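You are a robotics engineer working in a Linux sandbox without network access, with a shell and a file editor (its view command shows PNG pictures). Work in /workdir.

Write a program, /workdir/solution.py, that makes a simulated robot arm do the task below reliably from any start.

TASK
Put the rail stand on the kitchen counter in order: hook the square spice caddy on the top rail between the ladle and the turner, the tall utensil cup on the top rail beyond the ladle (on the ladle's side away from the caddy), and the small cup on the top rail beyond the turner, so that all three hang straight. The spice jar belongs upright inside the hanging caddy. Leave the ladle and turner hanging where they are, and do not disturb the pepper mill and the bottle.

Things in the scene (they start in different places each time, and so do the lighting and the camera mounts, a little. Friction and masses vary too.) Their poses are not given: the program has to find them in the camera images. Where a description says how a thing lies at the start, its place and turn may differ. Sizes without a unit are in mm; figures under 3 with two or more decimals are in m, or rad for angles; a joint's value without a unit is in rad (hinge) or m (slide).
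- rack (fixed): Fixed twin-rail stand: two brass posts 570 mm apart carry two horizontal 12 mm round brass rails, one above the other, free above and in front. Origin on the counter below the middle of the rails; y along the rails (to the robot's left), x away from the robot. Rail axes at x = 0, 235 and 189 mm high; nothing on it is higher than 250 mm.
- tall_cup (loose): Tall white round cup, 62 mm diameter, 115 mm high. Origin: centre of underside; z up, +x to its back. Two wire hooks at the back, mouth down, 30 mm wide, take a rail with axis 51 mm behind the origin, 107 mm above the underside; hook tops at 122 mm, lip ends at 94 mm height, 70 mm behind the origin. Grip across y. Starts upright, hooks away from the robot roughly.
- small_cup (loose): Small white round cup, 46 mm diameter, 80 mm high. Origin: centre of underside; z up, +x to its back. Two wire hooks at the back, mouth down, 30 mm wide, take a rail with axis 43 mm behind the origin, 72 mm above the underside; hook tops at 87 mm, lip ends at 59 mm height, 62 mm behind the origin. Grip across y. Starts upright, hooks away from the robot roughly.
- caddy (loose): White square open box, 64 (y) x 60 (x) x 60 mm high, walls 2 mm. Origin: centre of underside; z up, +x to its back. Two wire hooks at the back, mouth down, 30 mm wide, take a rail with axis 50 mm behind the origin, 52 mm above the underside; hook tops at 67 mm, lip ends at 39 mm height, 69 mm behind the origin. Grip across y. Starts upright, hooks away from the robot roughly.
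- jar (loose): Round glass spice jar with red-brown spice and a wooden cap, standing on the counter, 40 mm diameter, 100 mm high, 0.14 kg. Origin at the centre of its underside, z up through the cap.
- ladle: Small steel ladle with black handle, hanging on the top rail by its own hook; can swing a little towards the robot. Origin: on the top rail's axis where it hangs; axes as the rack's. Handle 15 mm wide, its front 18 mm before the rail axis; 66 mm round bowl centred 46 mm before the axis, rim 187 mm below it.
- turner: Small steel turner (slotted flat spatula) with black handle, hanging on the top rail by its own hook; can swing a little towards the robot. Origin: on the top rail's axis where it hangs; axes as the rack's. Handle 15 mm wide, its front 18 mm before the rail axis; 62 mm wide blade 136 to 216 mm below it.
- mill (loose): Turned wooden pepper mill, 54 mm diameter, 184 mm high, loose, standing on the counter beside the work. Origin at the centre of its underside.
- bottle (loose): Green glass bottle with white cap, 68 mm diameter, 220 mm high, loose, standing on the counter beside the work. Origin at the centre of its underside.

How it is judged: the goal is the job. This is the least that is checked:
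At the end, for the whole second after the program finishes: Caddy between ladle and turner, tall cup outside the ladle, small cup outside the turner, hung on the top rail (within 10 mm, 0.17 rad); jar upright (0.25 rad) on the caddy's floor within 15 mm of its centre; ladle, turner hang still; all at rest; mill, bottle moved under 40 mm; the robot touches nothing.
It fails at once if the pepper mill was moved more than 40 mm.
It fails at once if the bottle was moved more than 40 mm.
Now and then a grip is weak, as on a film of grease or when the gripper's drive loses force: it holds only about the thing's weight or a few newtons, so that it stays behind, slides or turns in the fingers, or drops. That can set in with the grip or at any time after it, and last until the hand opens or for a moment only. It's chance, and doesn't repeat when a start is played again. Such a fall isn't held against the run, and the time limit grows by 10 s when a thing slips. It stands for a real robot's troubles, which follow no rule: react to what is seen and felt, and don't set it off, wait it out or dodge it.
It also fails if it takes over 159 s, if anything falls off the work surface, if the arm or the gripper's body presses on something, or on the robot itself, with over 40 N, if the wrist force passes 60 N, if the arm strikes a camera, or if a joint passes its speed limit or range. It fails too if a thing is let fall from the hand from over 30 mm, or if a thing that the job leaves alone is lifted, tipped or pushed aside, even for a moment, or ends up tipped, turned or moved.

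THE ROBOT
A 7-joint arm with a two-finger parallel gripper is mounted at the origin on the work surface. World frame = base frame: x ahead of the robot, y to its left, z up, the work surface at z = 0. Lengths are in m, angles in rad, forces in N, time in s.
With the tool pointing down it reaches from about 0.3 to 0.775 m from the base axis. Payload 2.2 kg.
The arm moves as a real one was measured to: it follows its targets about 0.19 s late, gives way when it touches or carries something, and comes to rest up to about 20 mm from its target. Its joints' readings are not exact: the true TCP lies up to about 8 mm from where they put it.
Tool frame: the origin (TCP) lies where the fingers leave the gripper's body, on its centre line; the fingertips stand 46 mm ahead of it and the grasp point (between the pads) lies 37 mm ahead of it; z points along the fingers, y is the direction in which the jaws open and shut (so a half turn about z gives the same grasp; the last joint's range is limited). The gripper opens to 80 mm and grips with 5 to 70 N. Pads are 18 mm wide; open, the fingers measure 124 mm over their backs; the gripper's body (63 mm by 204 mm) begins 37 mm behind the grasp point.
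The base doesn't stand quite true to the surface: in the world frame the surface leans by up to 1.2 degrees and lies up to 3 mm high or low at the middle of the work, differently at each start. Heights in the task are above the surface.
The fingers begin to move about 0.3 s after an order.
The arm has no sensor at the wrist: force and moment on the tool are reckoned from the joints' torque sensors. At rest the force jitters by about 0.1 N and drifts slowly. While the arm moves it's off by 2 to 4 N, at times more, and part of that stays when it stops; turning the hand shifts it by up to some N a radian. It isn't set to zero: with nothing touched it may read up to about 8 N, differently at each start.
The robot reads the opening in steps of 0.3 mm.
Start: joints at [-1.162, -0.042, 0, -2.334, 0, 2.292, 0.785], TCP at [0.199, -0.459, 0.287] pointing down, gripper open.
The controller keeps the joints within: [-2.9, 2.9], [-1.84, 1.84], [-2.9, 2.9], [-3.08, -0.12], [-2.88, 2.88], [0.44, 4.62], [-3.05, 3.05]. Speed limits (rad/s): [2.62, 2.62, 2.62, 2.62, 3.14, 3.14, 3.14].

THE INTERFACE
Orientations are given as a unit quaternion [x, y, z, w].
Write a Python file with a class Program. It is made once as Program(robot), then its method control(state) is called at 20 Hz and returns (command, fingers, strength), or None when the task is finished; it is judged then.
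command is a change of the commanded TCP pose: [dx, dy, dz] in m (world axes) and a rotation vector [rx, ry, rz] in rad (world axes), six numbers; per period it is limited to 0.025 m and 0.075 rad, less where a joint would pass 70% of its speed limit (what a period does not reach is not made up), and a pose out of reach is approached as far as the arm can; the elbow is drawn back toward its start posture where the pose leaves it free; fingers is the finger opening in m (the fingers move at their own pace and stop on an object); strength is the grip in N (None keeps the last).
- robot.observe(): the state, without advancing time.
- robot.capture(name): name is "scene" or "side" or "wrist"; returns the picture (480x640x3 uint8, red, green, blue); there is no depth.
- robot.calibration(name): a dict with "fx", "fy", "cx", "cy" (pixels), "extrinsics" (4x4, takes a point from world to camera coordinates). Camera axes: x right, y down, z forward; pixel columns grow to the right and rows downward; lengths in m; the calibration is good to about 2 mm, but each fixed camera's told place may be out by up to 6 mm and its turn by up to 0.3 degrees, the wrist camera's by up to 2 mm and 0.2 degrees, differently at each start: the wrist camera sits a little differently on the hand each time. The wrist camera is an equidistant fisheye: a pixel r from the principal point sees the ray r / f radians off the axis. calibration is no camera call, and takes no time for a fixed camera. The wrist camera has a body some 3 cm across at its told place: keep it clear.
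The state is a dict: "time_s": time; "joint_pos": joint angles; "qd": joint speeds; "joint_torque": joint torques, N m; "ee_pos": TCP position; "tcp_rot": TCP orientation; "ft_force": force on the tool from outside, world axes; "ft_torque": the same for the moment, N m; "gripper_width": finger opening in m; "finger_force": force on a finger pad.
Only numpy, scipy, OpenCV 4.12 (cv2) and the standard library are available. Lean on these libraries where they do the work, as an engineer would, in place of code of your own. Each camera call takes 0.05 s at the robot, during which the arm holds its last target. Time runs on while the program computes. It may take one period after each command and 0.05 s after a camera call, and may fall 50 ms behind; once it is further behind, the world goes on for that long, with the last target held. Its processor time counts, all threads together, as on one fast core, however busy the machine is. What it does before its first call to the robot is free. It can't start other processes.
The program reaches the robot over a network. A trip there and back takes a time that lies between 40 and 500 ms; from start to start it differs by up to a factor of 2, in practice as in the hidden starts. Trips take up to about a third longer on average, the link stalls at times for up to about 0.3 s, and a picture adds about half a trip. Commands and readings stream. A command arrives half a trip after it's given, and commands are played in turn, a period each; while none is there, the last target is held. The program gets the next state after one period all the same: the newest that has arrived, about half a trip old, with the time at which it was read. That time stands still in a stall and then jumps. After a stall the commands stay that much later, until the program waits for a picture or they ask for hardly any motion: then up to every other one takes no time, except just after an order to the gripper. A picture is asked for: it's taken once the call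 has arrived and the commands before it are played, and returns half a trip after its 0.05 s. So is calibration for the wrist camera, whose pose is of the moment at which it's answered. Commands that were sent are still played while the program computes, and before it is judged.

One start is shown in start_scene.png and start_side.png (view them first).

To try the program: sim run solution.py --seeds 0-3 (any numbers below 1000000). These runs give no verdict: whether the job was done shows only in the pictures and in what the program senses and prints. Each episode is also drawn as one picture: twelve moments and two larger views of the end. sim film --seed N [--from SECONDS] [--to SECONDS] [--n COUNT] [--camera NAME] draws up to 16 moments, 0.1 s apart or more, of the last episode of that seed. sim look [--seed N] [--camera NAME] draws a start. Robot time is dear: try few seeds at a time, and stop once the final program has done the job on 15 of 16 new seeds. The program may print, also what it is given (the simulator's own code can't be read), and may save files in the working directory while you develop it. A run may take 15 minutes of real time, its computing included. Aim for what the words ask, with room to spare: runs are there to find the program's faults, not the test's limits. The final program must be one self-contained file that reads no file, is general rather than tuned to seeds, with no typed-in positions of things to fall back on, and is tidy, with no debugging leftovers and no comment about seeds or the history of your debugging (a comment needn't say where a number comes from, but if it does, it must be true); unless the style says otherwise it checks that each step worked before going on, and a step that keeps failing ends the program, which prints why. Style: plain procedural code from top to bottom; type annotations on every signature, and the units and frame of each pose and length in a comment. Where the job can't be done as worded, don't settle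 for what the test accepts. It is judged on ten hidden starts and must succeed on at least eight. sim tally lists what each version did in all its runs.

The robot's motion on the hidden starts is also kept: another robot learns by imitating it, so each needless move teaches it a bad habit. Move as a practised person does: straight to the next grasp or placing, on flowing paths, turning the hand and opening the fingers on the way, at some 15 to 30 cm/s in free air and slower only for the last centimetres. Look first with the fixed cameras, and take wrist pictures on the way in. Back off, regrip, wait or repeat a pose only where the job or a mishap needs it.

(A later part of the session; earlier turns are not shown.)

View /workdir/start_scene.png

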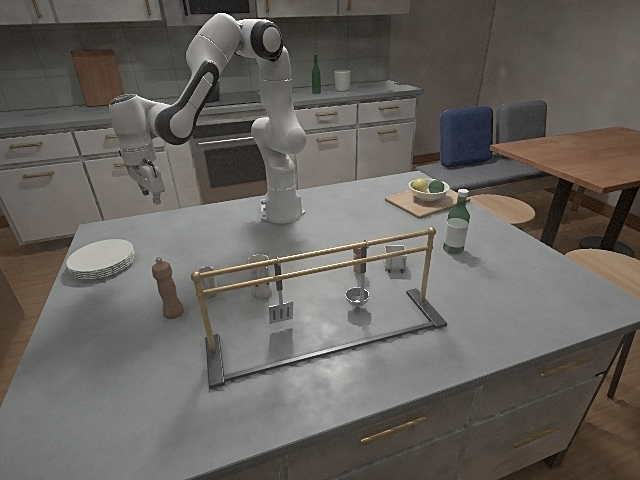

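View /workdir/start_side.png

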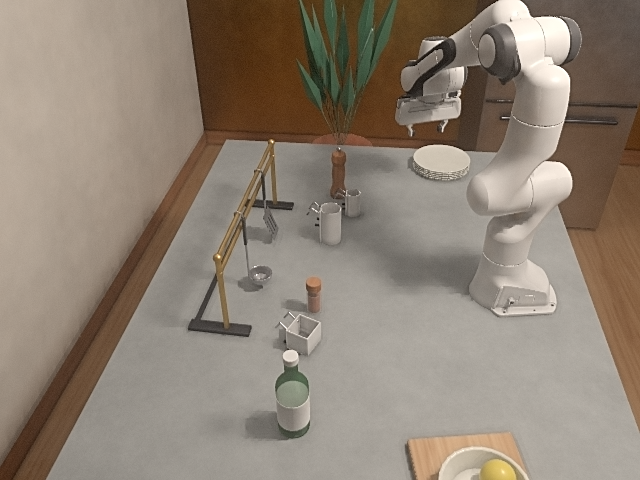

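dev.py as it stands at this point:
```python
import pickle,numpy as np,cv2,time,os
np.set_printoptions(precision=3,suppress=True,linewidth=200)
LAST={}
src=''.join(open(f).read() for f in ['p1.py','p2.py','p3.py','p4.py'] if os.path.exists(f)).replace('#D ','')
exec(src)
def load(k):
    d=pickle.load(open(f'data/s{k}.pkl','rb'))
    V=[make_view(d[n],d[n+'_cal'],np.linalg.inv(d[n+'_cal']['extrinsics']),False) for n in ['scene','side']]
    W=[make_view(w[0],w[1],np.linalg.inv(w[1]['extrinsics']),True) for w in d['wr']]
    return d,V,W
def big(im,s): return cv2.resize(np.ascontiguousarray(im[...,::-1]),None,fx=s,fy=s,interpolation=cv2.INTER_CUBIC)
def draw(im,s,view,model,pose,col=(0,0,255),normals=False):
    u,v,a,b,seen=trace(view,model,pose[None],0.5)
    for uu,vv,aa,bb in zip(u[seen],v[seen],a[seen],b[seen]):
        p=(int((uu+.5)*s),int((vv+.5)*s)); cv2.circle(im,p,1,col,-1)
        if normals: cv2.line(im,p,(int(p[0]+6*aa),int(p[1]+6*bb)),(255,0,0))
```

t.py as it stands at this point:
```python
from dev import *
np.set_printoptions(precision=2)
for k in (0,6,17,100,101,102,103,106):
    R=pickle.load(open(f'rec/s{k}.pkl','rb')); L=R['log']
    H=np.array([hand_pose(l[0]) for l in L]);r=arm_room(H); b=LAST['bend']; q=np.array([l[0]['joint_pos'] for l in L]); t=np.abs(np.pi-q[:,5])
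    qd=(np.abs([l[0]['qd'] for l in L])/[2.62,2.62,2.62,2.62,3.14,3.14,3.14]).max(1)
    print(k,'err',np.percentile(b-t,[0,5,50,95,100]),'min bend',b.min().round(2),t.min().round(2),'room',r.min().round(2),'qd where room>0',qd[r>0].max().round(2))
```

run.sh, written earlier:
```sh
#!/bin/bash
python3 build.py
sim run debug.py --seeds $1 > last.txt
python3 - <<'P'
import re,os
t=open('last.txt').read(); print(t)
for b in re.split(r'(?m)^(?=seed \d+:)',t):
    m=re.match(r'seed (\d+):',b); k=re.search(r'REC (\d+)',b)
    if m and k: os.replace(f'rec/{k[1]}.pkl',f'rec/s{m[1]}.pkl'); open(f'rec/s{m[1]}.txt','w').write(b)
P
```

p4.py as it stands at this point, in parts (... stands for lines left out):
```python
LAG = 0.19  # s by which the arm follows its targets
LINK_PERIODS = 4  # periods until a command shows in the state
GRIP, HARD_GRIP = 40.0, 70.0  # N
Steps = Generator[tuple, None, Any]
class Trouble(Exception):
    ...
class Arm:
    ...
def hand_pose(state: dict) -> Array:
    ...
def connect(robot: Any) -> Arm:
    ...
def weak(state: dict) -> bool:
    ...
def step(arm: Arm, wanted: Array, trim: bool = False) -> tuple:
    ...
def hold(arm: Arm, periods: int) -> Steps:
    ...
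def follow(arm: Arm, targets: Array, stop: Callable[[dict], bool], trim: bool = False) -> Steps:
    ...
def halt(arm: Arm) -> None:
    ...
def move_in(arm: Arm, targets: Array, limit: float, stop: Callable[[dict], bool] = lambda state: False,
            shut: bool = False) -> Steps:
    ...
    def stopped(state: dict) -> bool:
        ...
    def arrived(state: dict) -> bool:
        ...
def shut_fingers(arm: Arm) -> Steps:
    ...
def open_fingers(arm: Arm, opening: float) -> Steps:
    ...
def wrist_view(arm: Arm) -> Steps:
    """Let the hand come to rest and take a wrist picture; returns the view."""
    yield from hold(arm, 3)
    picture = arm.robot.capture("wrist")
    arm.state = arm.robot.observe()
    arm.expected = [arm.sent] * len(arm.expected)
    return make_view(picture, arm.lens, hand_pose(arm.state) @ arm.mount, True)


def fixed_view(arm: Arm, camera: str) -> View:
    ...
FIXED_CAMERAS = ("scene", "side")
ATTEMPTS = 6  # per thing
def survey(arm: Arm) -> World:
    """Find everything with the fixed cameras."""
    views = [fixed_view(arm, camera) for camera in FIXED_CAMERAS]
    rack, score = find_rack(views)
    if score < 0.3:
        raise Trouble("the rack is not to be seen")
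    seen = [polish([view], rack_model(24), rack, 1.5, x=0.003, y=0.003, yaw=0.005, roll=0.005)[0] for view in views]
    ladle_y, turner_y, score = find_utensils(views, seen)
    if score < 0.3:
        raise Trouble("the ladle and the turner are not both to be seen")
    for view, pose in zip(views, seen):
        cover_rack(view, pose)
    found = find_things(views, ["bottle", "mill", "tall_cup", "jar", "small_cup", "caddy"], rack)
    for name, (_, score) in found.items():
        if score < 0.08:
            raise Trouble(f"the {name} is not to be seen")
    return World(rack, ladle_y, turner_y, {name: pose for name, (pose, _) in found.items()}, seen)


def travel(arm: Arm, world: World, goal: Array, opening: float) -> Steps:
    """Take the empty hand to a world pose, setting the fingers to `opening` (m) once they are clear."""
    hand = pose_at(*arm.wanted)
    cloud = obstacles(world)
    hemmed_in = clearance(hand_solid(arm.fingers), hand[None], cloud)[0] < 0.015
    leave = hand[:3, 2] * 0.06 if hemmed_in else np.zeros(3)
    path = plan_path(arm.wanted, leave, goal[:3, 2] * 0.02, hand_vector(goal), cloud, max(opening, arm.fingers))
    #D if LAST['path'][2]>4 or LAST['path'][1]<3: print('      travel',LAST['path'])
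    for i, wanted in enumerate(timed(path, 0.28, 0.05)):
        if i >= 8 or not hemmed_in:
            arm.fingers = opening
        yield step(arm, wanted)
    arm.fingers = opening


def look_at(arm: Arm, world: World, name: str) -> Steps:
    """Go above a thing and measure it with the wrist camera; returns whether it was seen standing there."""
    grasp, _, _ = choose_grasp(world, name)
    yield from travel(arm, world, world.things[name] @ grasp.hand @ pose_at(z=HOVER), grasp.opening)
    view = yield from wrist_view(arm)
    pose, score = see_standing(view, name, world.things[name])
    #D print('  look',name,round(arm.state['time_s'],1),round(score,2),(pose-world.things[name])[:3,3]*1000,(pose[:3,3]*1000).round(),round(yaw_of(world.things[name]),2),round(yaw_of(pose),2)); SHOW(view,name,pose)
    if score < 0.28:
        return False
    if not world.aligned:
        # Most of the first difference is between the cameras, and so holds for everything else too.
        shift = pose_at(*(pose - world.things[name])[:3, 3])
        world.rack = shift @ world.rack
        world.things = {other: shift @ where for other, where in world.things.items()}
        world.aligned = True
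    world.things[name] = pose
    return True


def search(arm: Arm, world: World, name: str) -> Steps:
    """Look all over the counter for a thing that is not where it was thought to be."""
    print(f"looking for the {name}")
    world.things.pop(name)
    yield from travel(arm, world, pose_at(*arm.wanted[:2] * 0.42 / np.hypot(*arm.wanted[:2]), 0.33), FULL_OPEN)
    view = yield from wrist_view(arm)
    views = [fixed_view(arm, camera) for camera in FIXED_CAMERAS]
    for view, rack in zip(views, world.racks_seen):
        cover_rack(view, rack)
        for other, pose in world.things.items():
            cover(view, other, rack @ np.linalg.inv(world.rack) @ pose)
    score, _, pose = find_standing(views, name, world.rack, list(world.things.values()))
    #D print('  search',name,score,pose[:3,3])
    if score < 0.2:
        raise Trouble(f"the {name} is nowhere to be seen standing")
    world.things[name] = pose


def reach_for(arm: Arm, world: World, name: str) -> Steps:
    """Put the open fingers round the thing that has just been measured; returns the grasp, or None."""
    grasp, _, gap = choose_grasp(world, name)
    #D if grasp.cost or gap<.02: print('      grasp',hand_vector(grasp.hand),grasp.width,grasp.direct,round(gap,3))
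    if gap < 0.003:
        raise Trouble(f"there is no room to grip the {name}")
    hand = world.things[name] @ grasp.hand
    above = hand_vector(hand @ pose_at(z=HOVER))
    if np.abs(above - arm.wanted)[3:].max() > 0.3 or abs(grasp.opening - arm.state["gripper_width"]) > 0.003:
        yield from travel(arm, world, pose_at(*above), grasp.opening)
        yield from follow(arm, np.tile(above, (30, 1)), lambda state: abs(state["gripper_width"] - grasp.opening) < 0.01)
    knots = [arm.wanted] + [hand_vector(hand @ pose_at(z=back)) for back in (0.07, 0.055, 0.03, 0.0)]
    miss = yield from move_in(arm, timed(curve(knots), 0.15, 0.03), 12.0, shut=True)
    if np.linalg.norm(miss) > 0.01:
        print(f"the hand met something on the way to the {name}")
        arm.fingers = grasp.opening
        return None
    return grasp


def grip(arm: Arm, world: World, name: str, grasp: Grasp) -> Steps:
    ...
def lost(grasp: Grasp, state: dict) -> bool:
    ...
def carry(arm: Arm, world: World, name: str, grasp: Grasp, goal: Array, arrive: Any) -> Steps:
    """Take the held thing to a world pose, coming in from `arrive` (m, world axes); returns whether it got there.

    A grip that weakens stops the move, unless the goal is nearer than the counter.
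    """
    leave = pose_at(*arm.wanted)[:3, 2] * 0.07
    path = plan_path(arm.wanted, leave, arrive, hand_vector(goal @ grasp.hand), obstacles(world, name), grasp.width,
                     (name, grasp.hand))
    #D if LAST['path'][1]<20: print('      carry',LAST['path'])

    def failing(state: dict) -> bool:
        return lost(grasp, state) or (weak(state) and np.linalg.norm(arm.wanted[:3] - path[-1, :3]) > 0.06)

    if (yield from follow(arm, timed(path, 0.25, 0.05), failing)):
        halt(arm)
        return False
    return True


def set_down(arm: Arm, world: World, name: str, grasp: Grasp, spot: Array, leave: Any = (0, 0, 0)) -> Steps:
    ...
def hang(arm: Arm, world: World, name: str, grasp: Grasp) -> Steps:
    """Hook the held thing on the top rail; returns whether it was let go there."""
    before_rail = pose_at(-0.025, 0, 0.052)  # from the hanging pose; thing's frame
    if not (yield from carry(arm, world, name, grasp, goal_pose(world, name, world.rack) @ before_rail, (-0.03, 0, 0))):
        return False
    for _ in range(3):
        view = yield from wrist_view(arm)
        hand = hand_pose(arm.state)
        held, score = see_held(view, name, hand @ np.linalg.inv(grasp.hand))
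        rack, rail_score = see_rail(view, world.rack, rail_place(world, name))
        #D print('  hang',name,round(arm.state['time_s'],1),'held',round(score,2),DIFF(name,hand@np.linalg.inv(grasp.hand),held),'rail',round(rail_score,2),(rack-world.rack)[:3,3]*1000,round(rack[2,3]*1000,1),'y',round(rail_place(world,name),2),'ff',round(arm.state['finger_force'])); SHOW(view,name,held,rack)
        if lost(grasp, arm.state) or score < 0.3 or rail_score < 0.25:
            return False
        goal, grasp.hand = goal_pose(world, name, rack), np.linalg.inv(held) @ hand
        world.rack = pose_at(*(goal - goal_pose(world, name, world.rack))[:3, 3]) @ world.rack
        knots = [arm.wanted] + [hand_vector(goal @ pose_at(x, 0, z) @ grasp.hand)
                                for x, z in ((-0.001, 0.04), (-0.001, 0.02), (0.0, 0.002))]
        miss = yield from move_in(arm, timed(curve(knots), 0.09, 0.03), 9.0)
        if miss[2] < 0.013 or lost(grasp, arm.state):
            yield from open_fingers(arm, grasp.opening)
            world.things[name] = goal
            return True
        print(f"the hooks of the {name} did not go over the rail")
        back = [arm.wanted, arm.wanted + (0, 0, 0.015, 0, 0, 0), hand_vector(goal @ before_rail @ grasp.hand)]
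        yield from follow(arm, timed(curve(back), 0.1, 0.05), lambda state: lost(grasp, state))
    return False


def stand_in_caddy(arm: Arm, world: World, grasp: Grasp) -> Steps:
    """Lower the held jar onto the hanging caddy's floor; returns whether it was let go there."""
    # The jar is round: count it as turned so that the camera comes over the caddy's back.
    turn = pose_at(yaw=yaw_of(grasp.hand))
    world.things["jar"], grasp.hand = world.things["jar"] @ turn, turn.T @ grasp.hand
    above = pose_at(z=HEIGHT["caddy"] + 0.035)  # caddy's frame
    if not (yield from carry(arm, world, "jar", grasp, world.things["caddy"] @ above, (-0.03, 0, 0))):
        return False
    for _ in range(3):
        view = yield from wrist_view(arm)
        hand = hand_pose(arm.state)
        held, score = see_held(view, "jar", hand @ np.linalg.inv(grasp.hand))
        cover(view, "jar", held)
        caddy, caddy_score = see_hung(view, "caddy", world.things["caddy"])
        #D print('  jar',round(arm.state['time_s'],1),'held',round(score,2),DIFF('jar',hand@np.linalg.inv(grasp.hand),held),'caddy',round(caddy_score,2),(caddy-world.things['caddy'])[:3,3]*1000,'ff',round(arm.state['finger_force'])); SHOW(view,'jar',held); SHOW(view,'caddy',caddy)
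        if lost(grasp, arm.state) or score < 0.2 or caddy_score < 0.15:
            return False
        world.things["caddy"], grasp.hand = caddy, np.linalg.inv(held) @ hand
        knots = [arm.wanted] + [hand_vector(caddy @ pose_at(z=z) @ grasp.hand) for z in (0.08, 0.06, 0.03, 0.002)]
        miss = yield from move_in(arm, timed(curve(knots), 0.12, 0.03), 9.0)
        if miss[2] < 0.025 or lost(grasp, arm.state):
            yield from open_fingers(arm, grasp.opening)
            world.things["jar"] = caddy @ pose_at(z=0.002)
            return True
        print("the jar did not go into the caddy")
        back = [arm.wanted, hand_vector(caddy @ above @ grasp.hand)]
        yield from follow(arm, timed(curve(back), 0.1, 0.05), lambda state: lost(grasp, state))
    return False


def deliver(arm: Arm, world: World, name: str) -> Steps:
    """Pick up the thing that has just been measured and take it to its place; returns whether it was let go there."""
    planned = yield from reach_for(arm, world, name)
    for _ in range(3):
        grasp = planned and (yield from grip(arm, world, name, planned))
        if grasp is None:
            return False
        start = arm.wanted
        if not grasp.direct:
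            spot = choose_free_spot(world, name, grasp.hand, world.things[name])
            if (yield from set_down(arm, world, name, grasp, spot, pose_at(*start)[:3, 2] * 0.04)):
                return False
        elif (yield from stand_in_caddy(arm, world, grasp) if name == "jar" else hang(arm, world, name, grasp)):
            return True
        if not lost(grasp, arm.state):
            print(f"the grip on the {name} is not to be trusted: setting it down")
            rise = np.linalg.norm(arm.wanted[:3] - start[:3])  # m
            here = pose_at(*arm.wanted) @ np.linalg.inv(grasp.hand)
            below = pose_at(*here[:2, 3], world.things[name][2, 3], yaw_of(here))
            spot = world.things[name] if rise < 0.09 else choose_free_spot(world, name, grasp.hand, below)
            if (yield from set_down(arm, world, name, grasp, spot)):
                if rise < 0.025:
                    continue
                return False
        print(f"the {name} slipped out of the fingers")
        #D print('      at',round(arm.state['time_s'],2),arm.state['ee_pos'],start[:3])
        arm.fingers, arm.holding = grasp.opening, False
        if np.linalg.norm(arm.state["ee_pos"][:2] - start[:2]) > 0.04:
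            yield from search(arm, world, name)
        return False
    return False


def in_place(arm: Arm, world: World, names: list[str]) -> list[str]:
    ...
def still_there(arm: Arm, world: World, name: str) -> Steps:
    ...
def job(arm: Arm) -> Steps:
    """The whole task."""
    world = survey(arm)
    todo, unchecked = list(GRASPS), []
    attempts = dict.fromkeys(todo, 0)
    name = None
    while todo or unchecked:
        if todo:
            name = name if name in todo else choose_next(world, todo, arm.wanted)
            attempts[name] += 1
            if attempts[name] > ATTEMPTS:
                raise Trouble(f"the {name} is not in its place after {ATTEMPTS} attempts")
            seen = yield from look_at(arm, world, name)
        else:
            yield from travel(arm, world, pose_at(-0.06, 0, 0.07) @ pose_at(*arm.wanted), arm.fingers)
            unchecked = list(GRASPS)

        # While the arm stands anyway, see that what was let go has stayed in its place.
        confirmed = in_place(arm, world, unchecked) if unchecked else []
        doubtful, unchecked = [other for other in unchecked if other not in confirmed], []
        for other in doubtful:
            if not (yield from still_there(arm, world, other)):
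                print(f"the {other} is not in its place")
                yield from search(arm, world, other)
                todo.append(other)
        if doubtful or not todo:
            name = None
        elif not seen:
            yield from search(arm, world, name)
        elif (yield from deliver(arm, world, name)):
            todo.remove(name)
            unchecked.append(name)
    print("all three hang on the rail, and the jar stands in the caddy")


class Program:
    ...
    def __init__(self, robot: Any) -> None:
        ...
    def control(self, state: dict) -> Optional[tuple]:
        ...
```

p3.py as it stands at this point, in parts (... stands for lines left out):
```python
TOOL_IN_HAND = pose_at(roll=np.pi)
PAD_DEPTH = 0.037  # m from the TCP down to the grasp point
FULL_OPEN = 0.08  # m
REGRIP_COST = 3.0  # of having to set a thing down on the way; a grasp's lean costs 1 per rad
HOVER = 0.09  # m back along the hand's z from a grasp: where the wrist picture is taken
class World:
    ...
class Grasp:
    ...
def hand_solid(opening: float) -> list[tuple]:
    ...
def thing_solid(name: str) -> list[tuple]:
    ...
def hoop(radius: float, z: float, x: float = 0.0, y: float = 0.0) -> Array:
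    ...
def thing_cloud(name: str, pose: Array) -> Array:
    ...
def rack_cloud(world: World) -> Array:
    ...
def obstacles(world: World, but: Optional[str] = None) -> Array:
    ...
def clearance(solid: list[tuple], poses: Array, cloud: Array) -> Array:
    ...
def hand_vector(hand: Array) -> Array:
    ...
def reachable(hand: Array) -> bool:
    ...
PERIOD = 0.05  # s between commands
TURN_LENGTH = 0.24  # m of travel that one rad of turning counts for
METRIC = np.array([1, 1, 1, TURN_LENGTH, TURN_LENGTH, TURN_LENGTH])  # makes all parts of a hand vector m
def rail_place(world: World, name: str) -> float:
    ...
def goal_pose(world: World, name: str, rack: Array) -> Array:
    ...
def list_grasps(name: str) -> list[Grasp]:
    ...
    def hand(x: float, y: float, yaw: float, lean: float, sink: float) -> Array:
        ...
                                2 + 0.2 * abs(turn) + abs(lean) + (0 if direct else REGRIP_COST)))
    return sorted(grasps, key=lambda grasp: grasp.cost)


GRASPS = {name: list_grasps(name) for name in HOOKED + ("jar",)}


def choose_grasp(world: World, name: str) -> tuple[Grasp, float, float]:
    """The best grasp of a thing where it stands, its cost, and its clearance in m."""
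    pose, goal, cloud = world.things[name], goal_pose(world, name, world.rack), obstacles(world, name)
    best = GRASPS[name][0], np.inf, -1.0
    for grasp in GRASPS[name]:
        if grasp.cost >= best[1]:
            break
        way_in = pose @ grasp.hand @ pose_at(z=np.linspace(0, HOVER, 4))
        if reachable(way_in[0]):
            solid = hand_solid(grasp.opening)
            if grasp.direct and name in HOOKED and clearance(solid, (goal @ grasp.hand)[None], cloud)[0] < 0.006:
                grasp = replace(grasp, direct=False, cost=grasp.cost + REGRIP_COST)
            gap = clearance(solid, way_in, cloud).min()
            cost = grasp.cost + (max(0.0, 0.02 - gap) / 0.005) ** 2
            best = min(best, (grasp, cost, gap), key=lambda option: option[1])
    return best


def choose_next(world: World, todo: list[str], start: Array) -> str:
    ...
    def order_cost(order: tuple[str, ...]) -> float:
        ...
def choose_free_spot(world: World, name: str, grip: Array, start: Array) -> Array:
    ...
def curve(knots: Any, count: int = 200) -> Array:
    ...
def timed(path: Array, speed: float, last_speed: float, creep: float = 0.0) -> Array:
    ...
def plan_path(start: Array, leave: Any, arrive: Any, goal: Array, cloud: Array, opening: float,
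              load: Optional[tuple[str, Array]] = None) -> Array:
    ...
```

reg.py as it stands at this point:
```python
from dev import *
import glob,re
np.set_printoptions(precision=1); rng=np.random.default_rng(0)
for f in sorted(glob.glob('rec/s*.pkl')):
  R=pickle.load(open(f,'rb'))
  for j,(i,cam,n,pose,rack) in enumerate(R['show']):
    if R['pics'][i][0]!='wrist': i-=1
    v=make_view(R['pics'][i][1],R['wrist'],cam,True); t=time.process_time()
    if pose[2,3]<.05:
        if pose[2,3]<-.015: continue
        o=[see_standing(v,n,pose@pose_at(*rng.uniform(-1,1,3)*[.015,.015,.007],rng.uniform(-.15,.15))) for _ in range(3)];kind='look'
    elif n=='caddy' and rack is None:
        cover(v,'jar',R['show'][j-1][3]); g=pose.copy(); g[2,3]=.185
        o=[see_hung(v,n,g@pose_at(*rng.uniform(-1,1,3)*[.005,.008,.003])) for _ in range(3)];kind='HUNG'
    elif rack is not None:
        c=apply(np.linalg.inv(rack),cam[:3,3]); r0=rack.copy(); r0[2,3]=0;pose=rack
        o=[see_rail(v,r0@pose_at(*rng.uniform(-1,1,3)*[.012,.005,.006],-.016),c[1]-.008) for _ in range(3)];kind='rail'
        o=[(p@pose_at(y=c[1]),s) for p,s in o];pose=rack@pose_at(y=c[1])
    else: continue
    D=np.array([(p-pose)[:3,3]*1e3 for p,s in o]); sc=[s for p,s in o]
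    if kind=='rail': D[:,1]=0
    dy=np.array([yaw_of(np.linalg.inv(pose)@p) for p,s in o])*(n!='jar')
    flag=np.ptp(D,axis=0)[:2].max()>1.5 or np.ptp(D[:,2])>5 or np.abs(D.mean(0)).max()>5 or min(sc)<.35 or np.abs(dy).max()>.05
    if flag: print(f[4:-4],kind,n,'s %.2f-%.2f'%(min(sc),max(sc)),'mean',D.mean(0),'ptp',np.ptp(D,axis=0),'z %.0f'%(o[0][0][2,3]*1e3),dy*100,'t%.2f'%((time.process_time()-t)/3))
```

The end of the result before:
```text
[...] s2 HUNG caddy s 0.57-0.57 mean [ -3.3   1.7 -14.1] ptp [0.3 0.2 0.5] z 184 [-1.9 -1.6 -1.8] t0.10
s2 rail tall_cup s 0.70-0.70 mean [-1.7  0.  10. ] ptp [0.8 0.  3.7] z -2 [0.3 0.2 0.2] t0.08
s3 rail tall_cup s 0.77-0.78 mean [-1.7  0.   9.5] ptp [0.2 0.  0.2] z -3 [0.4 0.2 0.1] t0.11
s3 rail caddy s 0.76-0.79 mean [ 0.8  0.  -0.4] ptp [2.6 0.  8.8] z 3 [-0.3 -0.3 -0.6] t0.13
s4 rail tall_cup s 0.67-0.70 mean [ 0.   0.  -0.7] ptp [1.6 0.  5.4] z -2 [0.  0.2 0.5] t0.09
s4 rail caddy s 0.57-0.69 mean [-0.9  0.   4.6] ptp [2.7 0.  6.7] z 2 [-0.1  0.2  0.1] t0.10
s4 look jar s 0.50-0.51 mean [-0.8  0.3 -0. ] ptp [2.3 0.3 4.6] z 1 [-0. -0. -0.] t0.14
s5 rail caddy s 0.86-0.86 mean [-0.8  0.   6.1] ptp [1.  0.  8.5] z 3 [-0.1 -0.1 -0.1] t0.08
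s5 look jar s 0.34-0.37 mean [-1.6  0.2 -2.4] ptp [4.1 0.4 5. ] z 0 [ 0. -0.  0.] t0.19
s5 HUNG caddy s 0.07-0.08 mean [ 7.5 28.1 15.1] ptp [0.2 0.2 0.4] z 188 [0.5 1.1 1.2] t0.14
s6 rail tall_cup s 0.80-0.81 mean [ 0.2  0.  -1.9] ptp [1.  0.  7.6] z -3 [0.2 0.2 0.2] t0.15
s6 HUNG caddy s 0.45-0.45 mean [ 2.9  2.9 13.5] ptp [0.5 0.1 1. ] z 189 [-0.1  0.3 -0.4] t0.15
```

```bash
cd /workdir; python3 - <<'E'
s=open('p3.py').read()
def rep(a,b):
    global s
    assert a in s,a
    s=s.replace(a,b)
rep('''    return np.minimum(bend - 0.33, 5 *''','''    lean = np.arccos(np.minimum(up[:, 2], 1.0))
    return np.minimum(bend - 0.12 - 0.7 * np.minimum(lean, 0.35), 5 *''')
open('p3.py','w').write(s)
s=open('p4.py').read()
rep('''    arm.expected = [arm.sent] * len(arm.expected)
    return make_view(picture, arm.lens, hand_pose(arm.state) @ arm.mount, True)''','''    hand = hand_pose(arm.state)
    # An offset beyond what the arm droops is a part of the commands that the controller left out.
    off = hand_vector(hand) - arm.sent
    left_out = off - np.clip(off, -0.01 / METRIC, 0.01 / METRIC)
    #D if np.abs(left_out).max()>0: print('      LEFT OUT',left_out*1000)
    arm.sent, arm.wanted = arm.sent + left_out, arm.wanted + left_out
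    arm.expected = [arm.sent] * len(arm.expected)
    return make_view(picture, arm.lens, hand @ arm.mount, True)''')
a=s.index('def look_at');b=s.index('def search')
s=s[:a]+'''def look_at(arm: Arm, world: World, name: str) -> Steps:
    """Go above a thing and measure it with the wrist camera; returns how to grip it, or None if it is not seen.

    If the picture calls for quite another grasp, the hand turns to that and looks again.
    """
    grasp, _, gap = choose_grasp(world, name)
    for _ in range(3):
        yield from travel(arm, world, world.things[name] @ grasp.hand @ pose_at(z=HOVER), grasp.opening)
        view = yield from wrist_view(arm)
        pose, score = see_standing(view, name, world.things[name])
        #D print('  look',name,round(arm.state['time_s'],1),round(score,2),(pose-world.things[name])[:3,3]*1000,(pose[:3,3]*1000).round(),round(yaw_of(world.things[name]),2),round(yaw_of(pose),2)); SHOW(view,name,pose)
        if score < 0.28:
            return None
        if not world.aligned:
            # Most of the first difference is between the cameras, and so holds for everything else too.
            shift = pose_at(*(pose - world.things[name])[:2, 3])
            world.rack = shift @ world.rack
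            world.things = {other: shift @ where for other, where in world.things.items()}
            world.aligned = True
        world.things[name] = pose
        grasp, _, gap = choose_grasp(world, name, grasp)
        turn = hand_vector(pose @ grasp.hand)[3:] - arm.wanted[3:]  # rad
        if np.abs(turn).max() < (0.7 if gap > 0.03 else 0.35) and abs(grasp.opening - arm.fingers) < 0.002:
            break
    #D if grasp.cost or gap<.02: print('      grasp',hand_vector(grasp.hand),grasp.width,grasp.direct,round(gap,3))
    if gap < 0.003:
        raise Trouble(f"there is no room to grip the {name}")
    return grasp


'''+s[b:]
a=s.index('def reach_for');b=s.index('def grip(')
s=s[:a]+'''def reach_for(arm: Arm, world: World, name: str, grasp: Grasp) -> Steps:
    """Put the open fingers round the thing that has just been measured; returns whether they got there."""
    hand = world.things[name] @ grasp.hand
    knots = [arm.wanted] + [hand_vector(hand @ pose_at(z=back)) for back in (0.08, 0.06, 0.03, 0.0)]
    miss = yield from move_in(arm, timed(curve(knots), 0.15, 0.03), 12.0, shut=True)
    if np.linalg.norm(miss) > 0.012:
        print(f"the hand met something on the way to the {name}")
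        arm.fingers = grasp.opening
        return False
    return True


'''+s[b:]
rep('''def deliver(arm: Arm, world: World, name: str) -> Steps:''','''def deliver(arm: Arm, world: World, name: str, planned: Grasp) -> Steps:''')
rep('''    planned = yield from reach_for(arm, world, name)
''','''    if not (yield from reach_for(arm, world, name, planned)):
        return False
''')
rep("grasp = planned and (yield from grip(arm, world, name, planned))","grasp = yield from grip(arm, world, name, planned)")
rep("seen = yield from look_at","grasp = yield from look_at")
rep("elif not seen:","elif grasp is None:")
rep("deliver(arm, world, name)):","deliver(arm, world, name, grasp)):")
rep('''    return World(rack, ladle_y, turner_y, {name: pose for name, (pose, _) in found.items()}, seen)''','''    # The counter is nearer to z = 0 than the fixed cameras can tell.
    things = {name: pose_at(*pose[:2, 3], 0.0, yaw_of(pose)) for name, (pose, _) in found.items()}
    return World(pose_at(*rack[:2, 3], 0.0, yaw_of(rack)), ladle_y, turner_y, things, seen)''')
rep('''        world.things["caddy"], grasp.hand = caddy, np.linalg.inv(held) @ hand
        knots = [arm.wanted] + [hand_vector(caddy @ pose_at(z=z) @ grasp.hand) for z in (0.08, 0.06, 0.03, 0.002)]
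        miss = yield from move_in(arm, timed(curve(knots), 0.12, 0.03), 9.0)
        if miss[2] < 0.025 or''','''        # Seen from above, a slide of the jar is uncertain: feel for the floor over that distance.
        slid = max(0.0, (hand @ np.linalg.inv(grasp.hand))[2, 3] - held[2, 3])  # m
        world.things["caddy"], holding = caddy, np.linalg.inv(held) @ hand
        knots = [arm.wanted] + [hand_vector(caddy @ pose_at(z=z) @ holding) for z in (0.08, 0.06, 0.03, 0.002 - slid)]
        miss = yield from move_in(arm, timed(curve(knots), 0.12, 0.03, slid), 8.0)
        if miss[2] < 0.022 + slid or''')
rep("hand_vector(caddy @ above @ grasp.hand)]","hand_vector(caddy @ above @ holding)]")
rep("#D if LAST['path'][1]<20:","#D if LAST['path'][1]<15 or LAST['path'][3]<0:")
rep("#D if LAST['path'][2]>4 or LAST['path'][1]<3:","#D if LAST['path'][2]>5 or LAST['path'][1]<2 or LAST['path'][3]<0:")
open('p4.py','w').write(s)
s=open('p3.py').read()
rep('''def choose_grasp(world: World, name: str) -> tuple[Grasp, float, float]:
    """The best grasp of a thing where it stands, its cost, and its clearance in m."""''','''def choose_grasp(world: World, name: str, begun: Optional[Grasp] = None) -> tuple[Grasp, float, float]:
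    """The best grasp of a thing where it stands, its cost, and its clearance in m; a grasp `begun` has the edge."""''')
rep('''        if grasp.cost >= best[1]:
            break
''','''        edge = 1.0 if begun and begun.hand is grasp.hand else 0.0
        if grasp.cost - edge >= best[1]:
            continue
''')
rep("cost = grasp.cost + (max","cost = grasp.cost - edge + (max")
open('p3.py','w').write(s)
E
cat > t.py <<'E'
from dev import *
import glob
for r in (.33,.36,.4,.45,.5,.55,.6,.7): print(r,[arm_room(pose_at(r,0,z,0,l)[None])[0].round(2) for z in (.07,.13,.3,.4) for l in (0,-.25,-.5)].__repr__().replace('np.float64',''))
for f in sorted(glob.glob('rec/s*.pkl')):
    L=pickle.load(open(f,'rb'))['log']; on=None;o=[]
    for st,w,s,fi in L:
        if fi>0: on=None;continue
        if on is None and st['finger_force']>35: on=st['time_s']
        if on and st['finger_force']<33: o.append((round(st['time_s']-on,2),round(st['finger_force'])))
    if o: print(f,o[:3],len(o))
E
python3 t.py
```

```text
0.33 [(-0.09), (0.02), (-0.09), (0.07), (-0.15), (-0.27), (0.25), (0.01), (-0.22), (0.55), (0.32), (0.08)]
0.36 [(-0.04), (0.03), (-0.14), (0.17), (-0.18), (-0.3), (0.38), (0.14), (-0.12), (0.66), (0.42), (0.18)]
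0.4 [(0.03), (-0.05), (-0.2), (0.21), (-0.24), (-0.35), (0.56), (0.26), (-0.17), (0.82), (0.57), (0.18)]
0.45 [(0.12), (-0.15), (-0.29), (0.27), (-0.29), (0.03), (0.75), (0.24), (-0.19), (1.02), (0.53), (0.13)]
0.5 [(0.2), (-0.24), (0.08), (0.33), (-0.21), (-0.06), (0.76), (0.25), (-0.19), (1.02), (0.52), (0.11)]
0.55 [(0.29), (-0.26), (-0.02), (0.41), (-0.14), (-0.14), (0.8), (0.27), (-0.16), (0.85), (0.53), (0.11)]
0.6 [(0.39), (-0.16), (-0.13), (0.49), (-0.05), (-0.23), (0.8), (0.32), (-0.12), (0.62), (0.56), (0.13)]
0.7 [(0.36), (0.05), (-0.34), (0.39), (0.14), (-0.31), (0.31), (0.45), (0.0), (0.16), (0.4), (0.22)]
rec/s0.pkl [(0.22, 17), (0.23, 14), (0.31, 9)] 5
rec/s107.pkl [(0.16, 29), (0.2, 22), (0.26, 21)] 6
rec/s16.pkl [(0.44, 26), (0.49, 23), (0.53, 23)] 23
rec/s4.pkl [(0.16, 18), (0.21, 12), (0.25, 11)] 5
```

```bash
cd /workdir && wc -l p1.py p2.py p3.py p4.py && cat p1.py
```

```bash
cd /workdir && cat p2.py
```

```bash
cd /workdir && cat p3.py
```

```bash
cd /workdir && cat p4.py; cat build.py run.sh
```

```text
  310 p1.py
  231 p2.py
  314 p3.py
  481 p4.py
 1336 total
"""Hang two cups and a caddy on a rail stand, and stand a spice jar in the caddy.

Units: m, rad, s, N. A pose is a 4x4 matrix that takes points from a thing's own frame to the
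world (robot base) frame, unless its comment names another frame. Things are found by matching
edge models of them to the pictures: roughly in the fixed cameras, then finely in one wrist
picture before each grasp and each placing.
"""
import itertools
from dataclasses import dataclass, field, replace
from typing import Any, Callable, Generator, Optional

import cv2
import numpy as np
from scipy import interpolate, ndimage, optimize
from scipy.spatial.transform import Rotation

Array = np.ndarray

# ---------------------------------------------------------------------------------------------
# Sizes
# ---------------------------------------------------------------------------------------------
HOOKED = ("tall_cup", "small_cup", "caddy")
# Per thing, in m in its own frame: height, half depth (x), half width (y).
HEIGHT = {"tall_cup": 0.115, "small_cup": 0.080, "caddy": 0.060, "jar": 0.100, "mill": 0.184, "bottle": 0.220}
HALF_X = {"tall_cup": 0.031, "small_cup": 0.023, "caddy": 0.030, "jar": 0.020, "mill": 0.027, "bottle": 0.034}
HALF_Y = {**HALF_X, "caddy": 0.032}
HOOK_Y = {"tall_cup": 0.0162, "small_cup": 0.0124, "caddy": 0.0203}  # m, each hook from the middle
BACK_Y = {"tall_cup": 0.0194, "small_cup": 0.0154, "caddy": 0.032}  # m, half width of the flat back
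CAP_RADIUS = 0.0196  # m, mean radius of the jar's faceted cap
# Outlines of the two things to be left alone, as (height, radius) in m.
PROFILE = {"mill": [(0, 0.027), (0.02, 0.026), (0.05, 0.020), (0.08, 0.022), (0.12, 0.019), (0.135, 0.024),
                    (0.165, 0.023), (0.184, 0.007)],
           "bottle": [(0, 0.034), (0.135, 0.034), (0.172, 0.013), (0.203, 0.013), (0.22, 0.015)]}
# Where the rail's axis lies in a hanging thing, m in the thing's frame.
SEAT = {name: np.array([HALF_X[name] + 0.020, 0.0, HEIGHT[name] - 0.008]) for name in HOOKED}
TOP_RAIL, LOW_RAIL, RAIL_RADIUS, POST_Y = 0.235, 0.189, 0.006, 0.285  # m, rack frame


# ---------------------------------------------------------------------------------------------
# Poses
# ---------------------------------------------------------------------------------------------
def pose_at(x: Any = 0.0, y: Any = 0.0, z: Any = 0.0, yaw: Any = 0.0, pitch: Any = 0.0, roll: Any = 0.0) -> Array:
    """Pose (..., 4, 4) from a place in m and z-y-x angles in rad; the arguments broadcast."""
    values = np.stack(np.broadcast_arrays(x, y, z, yaw, pitch, roll), -1).astype(float)
    flat = values.reshape(-1, 6)
    poses = np.tile(np.eye(4), (len(flat), 1, 1))
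    poses[:, :3, :3] = Rotation.from_euler("ZYX", flat[:, 3:]).as_matrix()
    poses[:, :3, 3] = flat[:, :3]
    return poses.reshape(values.shape[:-1] + (4, 4))


def apply(pose: Array, points: Any) -> Array:
    """Take points (..., 3), in m, from the pose's own frame to the frame it is given in."""
    return np.asarray(points) @ pose[:3, :3].T + pose[:3, 3]


def yaw_of(pose: Array) -> float:
    """Heading of the pose's x axis about z, rad."""
    return float(np.arctan2(pose[1, 0], pose[0, 0]))


def tilt_of(pose: Array) -> float:
    """Angle of the pose's z axis from the z axis of the frame it is given in, rad."""
    return float(np.arccos(np.clip(pose[2, 2], -1.0, 1.0)))


# ---------------------------------------------------------------------------------------------
# Edge models. A model is an array with one row per edge sample, in the thing's frame:
#   0:3 a point on the axis of a rod (m), 3:6 the rod's direction, 6 its radius (m), whose sign
#   picks one of the two outlines, 7 contrast (+1: the rod is higher in its channel than its
#   surroundings, -1: lower, 0: either), 8 channel, 9:12 the side it can be seen from, or zero.
# ---------------------------------------------------------------------------------------------
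LIGHT, RED, YELLOW = 0, 1, 2  # channels: log of brightness, of red / green, of green / blue


def rod(start: Any, end: Any, count: int, radius: float = 0.0, contrast: int = 0, channel: int = LIGHT,
        facing: Any = (0, 0, 0)) -> Array:
    """Model of a straight rod, or of a plain edge if the radius is zero; m, thing's frame."""
    start, end = np.array(start, float), np.array(end, float)
    along = (end - start) / np.linalg.norm(end - start)
    return np.array([[*(start + (end - start) * (i + 0.5) / count), *along, r, contrast, channel, *facing]
                     for i in range(count) for r in ((radius, -radius) if radius else (0.0,))], np.float32)


def ring(radius: float, z: float, count: int, wire: float = 0.0, contrast: int = 0, channel: int = LIGHT,
         seen_from: int = 0, x: float = 0.0) -> Array:
    """Model of a level circle round (x, 0, z); m, thing's frame.

    seen_from is +1 to keep only the half that is near the camera, -1 for the far half.
    """
    rows = []
    for angle in np.arange(count) * 2 * np.pi / count:
        out = np.array([np.cos(angle), np.sin(angle), 0.0])
        point, along = radius * out + [x, 0, z], np.array([out[1], -out[0], 0.0]) * 1e-3
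        rows.append(rod(point - along, point + along, 1, wire, contrast, channel, seen_from * out))
    return np.vstack(rows)


def rim_model(name: str, count: int) -> Array:
    """The top of a thing: a bright rim, or the outline of the jar's cap."""
    a, b, h = HALF_X[name] - 0.001, HALF_Y[name] - 0.001, HEIGHT[name]  # m, middle of the wall
    if name == "jar":
        return np.vstack([ring(CAP_RADIUS, h, count), ring(CAP_RADIUS, h, count, 0.0, 1, RED, -1)])
    if name != "caddy":
        return ring(a - 0.0002, h, count, 0.001, 1)
    corners = [(a, b, h), (-a, b, h), (-a, -b, h), (a, -b, h)]
    return np.vstack([rod(corners[i - 1], corners[i], count // 4, 0.001, 1) for i in range(4)])


def wall_model(name: str) -> Array:
    """The upright outlines of a thing and the near edge of its foot."""
    a, b, h = HALF_X[name], HALF_Y[name], HEIGHT[name]  # m
    if name == "jar":
        return np.vstack([rod((0, 0, 0.005), (0, 0, 0.065), 4, 0.017, 1, RED),
                          rod((0, 0, 0.080), (0, 0, h), 3, a, 1, RED), ring(0.017, 0.004, 8, 0.0, 1, RED, 1)])
    if name != "caddy":
        return np.vstack([rod((0, 0, 0), (0, 0, h), round(h / 0.014), a), ring(a, 0.0, 16, seen_from=1)])
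    corners = np.array([(a, b, 0), (-a, b, 0), (-a, -b, 0), (a, -b, 0)])
    feet = [rod(corners[i - 1], corners[i], 4, facing=corners[i - 1] + corners[i]) for i in range(4)]
    tops = [rod(corners[i - 1] + (0, 0, h), corners[i] + (0, 0, h), 4) for i in range(4)]
    uprights = [rod(c, c + (0, 0, h), 3, facing=c * side) for c in corners for side in ((1, 0, 0), (0, 1, 0))]
    return np.vstack(feet + tops + uprights)


def hook_model(name: str) -> Array:
    """The two wire hooks and the two black bumpers under them."""
    x, _, z = SEAT[name]  # m, thing's frame
    rows = []
    for y in (HOOK_Y[name], -HOOK_Y[name]):
        top = (x + 0.0025, y, z + 0.0118)
        rows += [rod((x - 0.018, y, z - 0.0022), top, 4, 0.002), rod(top, (x + 0.0174, y, z - 0.0113), 4, 0.002),
                 rod((x - 0.018, y, z - 0.0467), (x - 0.007, y, z - 0.0467), 4, 0.004, -1, facing=(1, 0, 0.2))]
    return np.vstack(rows)


def held_model(name: str) -> Array:
    """What the wrist camera sees of a thing in the fingers, where its top lies in the hand's shadow."""
    a, h = HALF_X[name], HEIGHT[name]  # m
    if name == "jar":
        cap = [rod((0, 0, h - 0.018), (0, 0, h), 5, a, contrast, channel) for contrast, channel in ((1, RED), (0, LIGHT))]
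        return np.vstack(cap + [ring(a, h, 32, seen_from=1), ring(a, h - 0.02, 24, 0.0, -1, LIGHT, 1),
                                rod((0, 0, 0.005), (0, 0, 0.06), 5, 0.017, 1, RED), ring(0.017, 0.004, 32, 0.0, 1, RED, 1)])
    x, _, z = SEAT[name]
    b, top = BACK_Y[name], h if name == "caddy" else h - 0.003
    back = [(a, b, top), (a, -b, top), (a, -b, 0), (a, b, 0)]
    ends = [rod((x - 0.013, y - 0.003, z - 0.0467), (x - 0.013, y + 0.003, z - 0.0467), 4, 0.0076, -1)
            for y in (HOOK_Y[name], -HOOK_Y[name])]
    return np.vstack([hook_model(name)] + ends + [rod(back[i - 1], back[i], 6) for i in range(4)])


def top_model(name: str, count: int) -> Array:
    """The top of a thing from close by, where the hand may shade it and only its outline shows."""
    a, b, h = HALF_X[name], HALF_Y[name], HEIGHT[name]  # m
    if name == "jar":
        return np.vstack([rim_model(name, count), ring(CAP_RADIUS, h, count, 0.0, 1, LIGHT, 1),
                          ring(CAP_RADIUS, h - 0.02, count, 0.0, 1, RED, 1), wall_model(name)])
    if name != "caddy":
        return np.vstack([rim_model(name, count), ring(a - 0.0002, h, count)])
    corners = [(a, b, h), (-a, b, h), (-a, -b, h), (a, -b, h)]
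    return np.vstack([rim_model(name, count)] + [rod(corners[i - 1], corners[i], count // 4) for i in range(4)])


def bystander_model(name: str) -> Array:
    """The coloured outline of the mill or the bottle."""
    def sides(heights: Any, contrast: int, channel: int) -> list[Array]:
        return [rod((0, 0, z - 0.001), (0, 0, z + 0.001), 1, np.interp(z, *zip(*PROFILE[name])), contrast, channel)
                for z in heights]

    if name == "mill":
        return np.vstack(sides(np.linspace(0.005, 0.16, 12), 1, RED)
                         + [ring(0.027, 0.002, 16, 0.0, 1, RED, 1), ring(0.022, 0.165, 12, 0.0, 1, RED, -1)])
    label = [ring(0.034, 0.028, 16, 0.0, 1, LIGHT, 1), ring(0.034, 0.105, 16, 0.0, 1, LIGHT, -1)]
    return np.vstack(sides((0.01, 0.02, 0.12, 0.13, 0.145, 0.175, 0.185, 0.195), -1, RED) + label
                     + [ring(0.034, 0.0, 16, 0.0, -1, RED, 1), ring(0.015, 0.22, 8, 0.0, 1, LIGHT, -1)])


def whole_model(name: str, count: int = 16) -> Array:
    """All of a thing but its hooks, with `count` samples round its top."""
    return bystander_model(name) if name in PROFILE else np.vstack([rim_model(name, count), wall_model(name)])


def rack_model(count: int) -> Array:
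    """The brass rails and posts."""
    rails = [rod((0, -POST_Y, z), (0, POST_Y, z), count, RAIL_RADIUS, 1, YELLOW) for z in (TOP_RAIL, LOW_RAIL)]
    posts = [rod((0, y, 0.01), (0, y, TOP_RAIL), count // 2, 0.007, 1, YELLOW) for y in (-POST_Y, POST_Y)]
    return np.vstack(rails + posts)


# Models of the hanging utensils; m, origin on the top rail's axis, axes as the rack's.
HANDLE = rod((-0.013, 0, -0.012), (-0.013, 0, -0.075), 10, 0.0065, -1)
BOWL = ring(0.033, -0.187, 24, x=-0.046)


# ---------------------------------------------------------------------------------------------
# Matching models to pictures
# ---------------------------------------------------------------------------------------------
@dataclass
class View:
    """A picture with its camera."""
    channels: Array  # (3, rows, columns): LIGHT, RED, YELLOW
    lens: dict  # fx, fy, cx, cy in pixels
    camera: Array  # pose of the camera, world frame
    fisheye: bool
    unexplained: Array  # (rows, columns): 0 where a thing that is already found covers the picture, else 1
    knee: float = 0.033  # contrast above which all edges count much the same
    slopes: dict = field(default_factory=dict)  # gradient images by (channel, blur in pixels)


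def make_view(picture: Array, lens: dict, camera: Array, fisheye: bool) -> View:
    """Wrap an RGB picture taken from the world pose `camera`."""
    red, green, blue = np.log(picture.astype(np.float32) + 12.0).transpose(2, 0, 1)
    channels = np.stack([(red + green + blue) / 3, red - green, green - blue])
    return View(channels, lens, camera, fisheye, np.ones_like(red))


def slope_image(view: View, channel: int, blur: float) -> Array:
    """Gradient (rows, columns, 2) of a channel blurred by `blur` pixels, softly capped at length 1."""
    if (channel, blur) not in view.slopes:
        smooth = cv2.GaussianBlur(view.channels[channel], (0, 0), blur)
        du, dv = (gradient * (blur / 8) for gradient in
                  (cv2.Sobel(smooth, cv2.CV_32F, 1, 0), cv2.Sobel(smooth, cv2.CV_32F, 0, 1)))
        gain = view.unexplained / np.sqrt(du * du + dv * dv + view.knee ** 2)
        view.slopes[channel, blur] = cv2.merge([du * gain, dv * gain])
    return view.slopes[channel, blur]


def to_pixels(view: View, x: Array, y: Array, z: Array) -> tuple[Array, Array]:
    """Column and row of points given in m in the camera's frame."""
    if view.fisheye:
        off_axis = np.sqrt(x * x + y * y) + 1e-9
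        scale = np.arctan2(off_axis, z) / off_axis
    else:
        scale = 1.0 / np.maximum(z, 1e-3)
    return x * scale * view.lens["fx"] + view.lens["cx"], y * scale * view.lens["fy"] + view.lens["cy"]


def trace(view: View, model: Array, poses: Array, blur: float) -> tuple[Array, Array, Array, Array, Array]:
    """Draw a model at world poses (N, 4, 4).

    Returns (N, samples) arrays: column, row, the two parts of the unit normal that points into
    the rod in the picture, and whether the sample can be seen.
    """
    local = (np.linalg.inv(view.camera) @ poses).astype(np.float32)  # camera frame
    turn = local[:, :3, :3].transpose(1, 0, 2)
    point = turn @ model[:, 0:3].T + local[:, :3, 3].T[..., None]
    along = turn @ model[:, 3:6].T
    seen = ((turn @ model[:, 9:12].T) * point).sum(0) <= 0
    across = point - along * (point * along).sum(0)  # from the camera square onto the rod's axis
    reach = np.sqrt((across * across).sum(0)) + 1e-9
    across /= reach
    side = np.sign(model[:, 6])
    least = np.sqrt((point * point).sum(0)) * np.float32(blur / view.lens["fx"])
    radius = np.maximum(np.abs(model[:, 6]), least) * np.abs(side)
    sine = np.minimum(radius / reach, 1.0)
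    seen &= sine < 0.9
    point = point + radius * (side * np.sqrt(1 - sine * sine) * np.cross(along, across, axis=0) - sine * across)
    u, v = to_pixels(view, *point)
    u2, v2 = to_pixels(view, *(point + 0.002 * along))
    scale = np.where(side < 0, -1, 1).astype(np.float32) / (np.hypot(u2 - u, v2 - v) + 1e-6)
    seen &= (u > 1) & (u < 638) & (v > 1) & (v < 478)
    return u, v, (v - v2) * scale, (u2 - u) * scale, seen


def match(view: View, model: Array, poses: Array, blur: float) -> Array:
    """How well a model fits the picture at each world pose (..., 4, 4): 0 for chance, 1 at best."""
    flat = poses.reshape(-1, 4, 4)
    scores = []
    for first in range(0, len(flat), 400):
        u, v, normal_u, normal_v, seen = trace(view, model, flat[first:first + 400], blur)
        slope = np.empty(u.shape + (2,), np.float32)
        for channel in np.unique(model[:, 8]):
            picked = model[:, 8] == channel
            slope[:, picked] = cv2.remap(slope_image(view, int(channel), blur), u[:, picked], v[:, picked],
                                         cv2.INTER_LINEAR)
        right = slope[..., 0] * normal_u + slope[..., 1] * normal_v
        wrong = slope[..., 1] * normal_u - slope[..., 0] * normal_v
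        fits = np.where(model[:, 7] == 0, right * right - wrong * wrong, model[:, 7] * right * np.abs(right))
        scores.append((fits * seen).sum(1) / np.maximum(seen.sum(1), 0.5 * len(model)))
    return np.concatenate(scores).reshape(poses.shape[:-2])


def span(half: float, step: float) -> Array:
    """Evenly spaced values from -half to half, zero among them."""
    return np.arange(-round(half / step), round(half / step) + 1) * step


def peaks(views: list[View], model: Array, pose: Array, blur: float, **offsets: Array) -> Array:
    """World poses of the local best fits, best first, on a grid of offsets (arguments of pose_at) from `pose`."""
    poses = pose @ pose_at(**dict(zip(offsets, np.meshgrid(*offsets.values(), indexing="ij"))))
    scores = np.mean([match(view, model, poses, blur) for view in views], 0)
    best = scores == ndimage.maximum_filter(scores, 3)
    return poses[best][np.argsort(-scores[best])]


def polish(views: list[View], model: Array, pose: Array, blur: float, **steps: float) -> tuple[Array, float]:
    """Climb from `pose` to the best world pose nearby; `steps` names the free offsets and their scale."""
    scale = np.array(list(steps.values()))
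    probes = np.vstack([np.zeros(len(scale)), 0.1 * np.eye(len(scale)), -0.1 * np.eye(len(scale))])

    def moved(offsets: Array) -> Array:
        return pose @ pose_at(**dict(zip(steps, (offsets * scale).T)))

    def cost(offsets: Array) -> tuple[float, Array]:
        costs = -np.mean([match(view, model, moved(offsets + probes), blur) for view in views], 0)
        return float(costs[0]), (costs[1:1 + len(scale)] - costs[1 + len(scale):]).astype(float) / 0.2

    best = optimize.minimize(cost, np.zeros(len(scale)), jac=True, method="L-BFGS-B",
                             bounds=[(-6, 6)] * len(scale), options={"maxfun": 25, "ftol": 1e-4})
    return moved(best.x), -float(best.fun)
```

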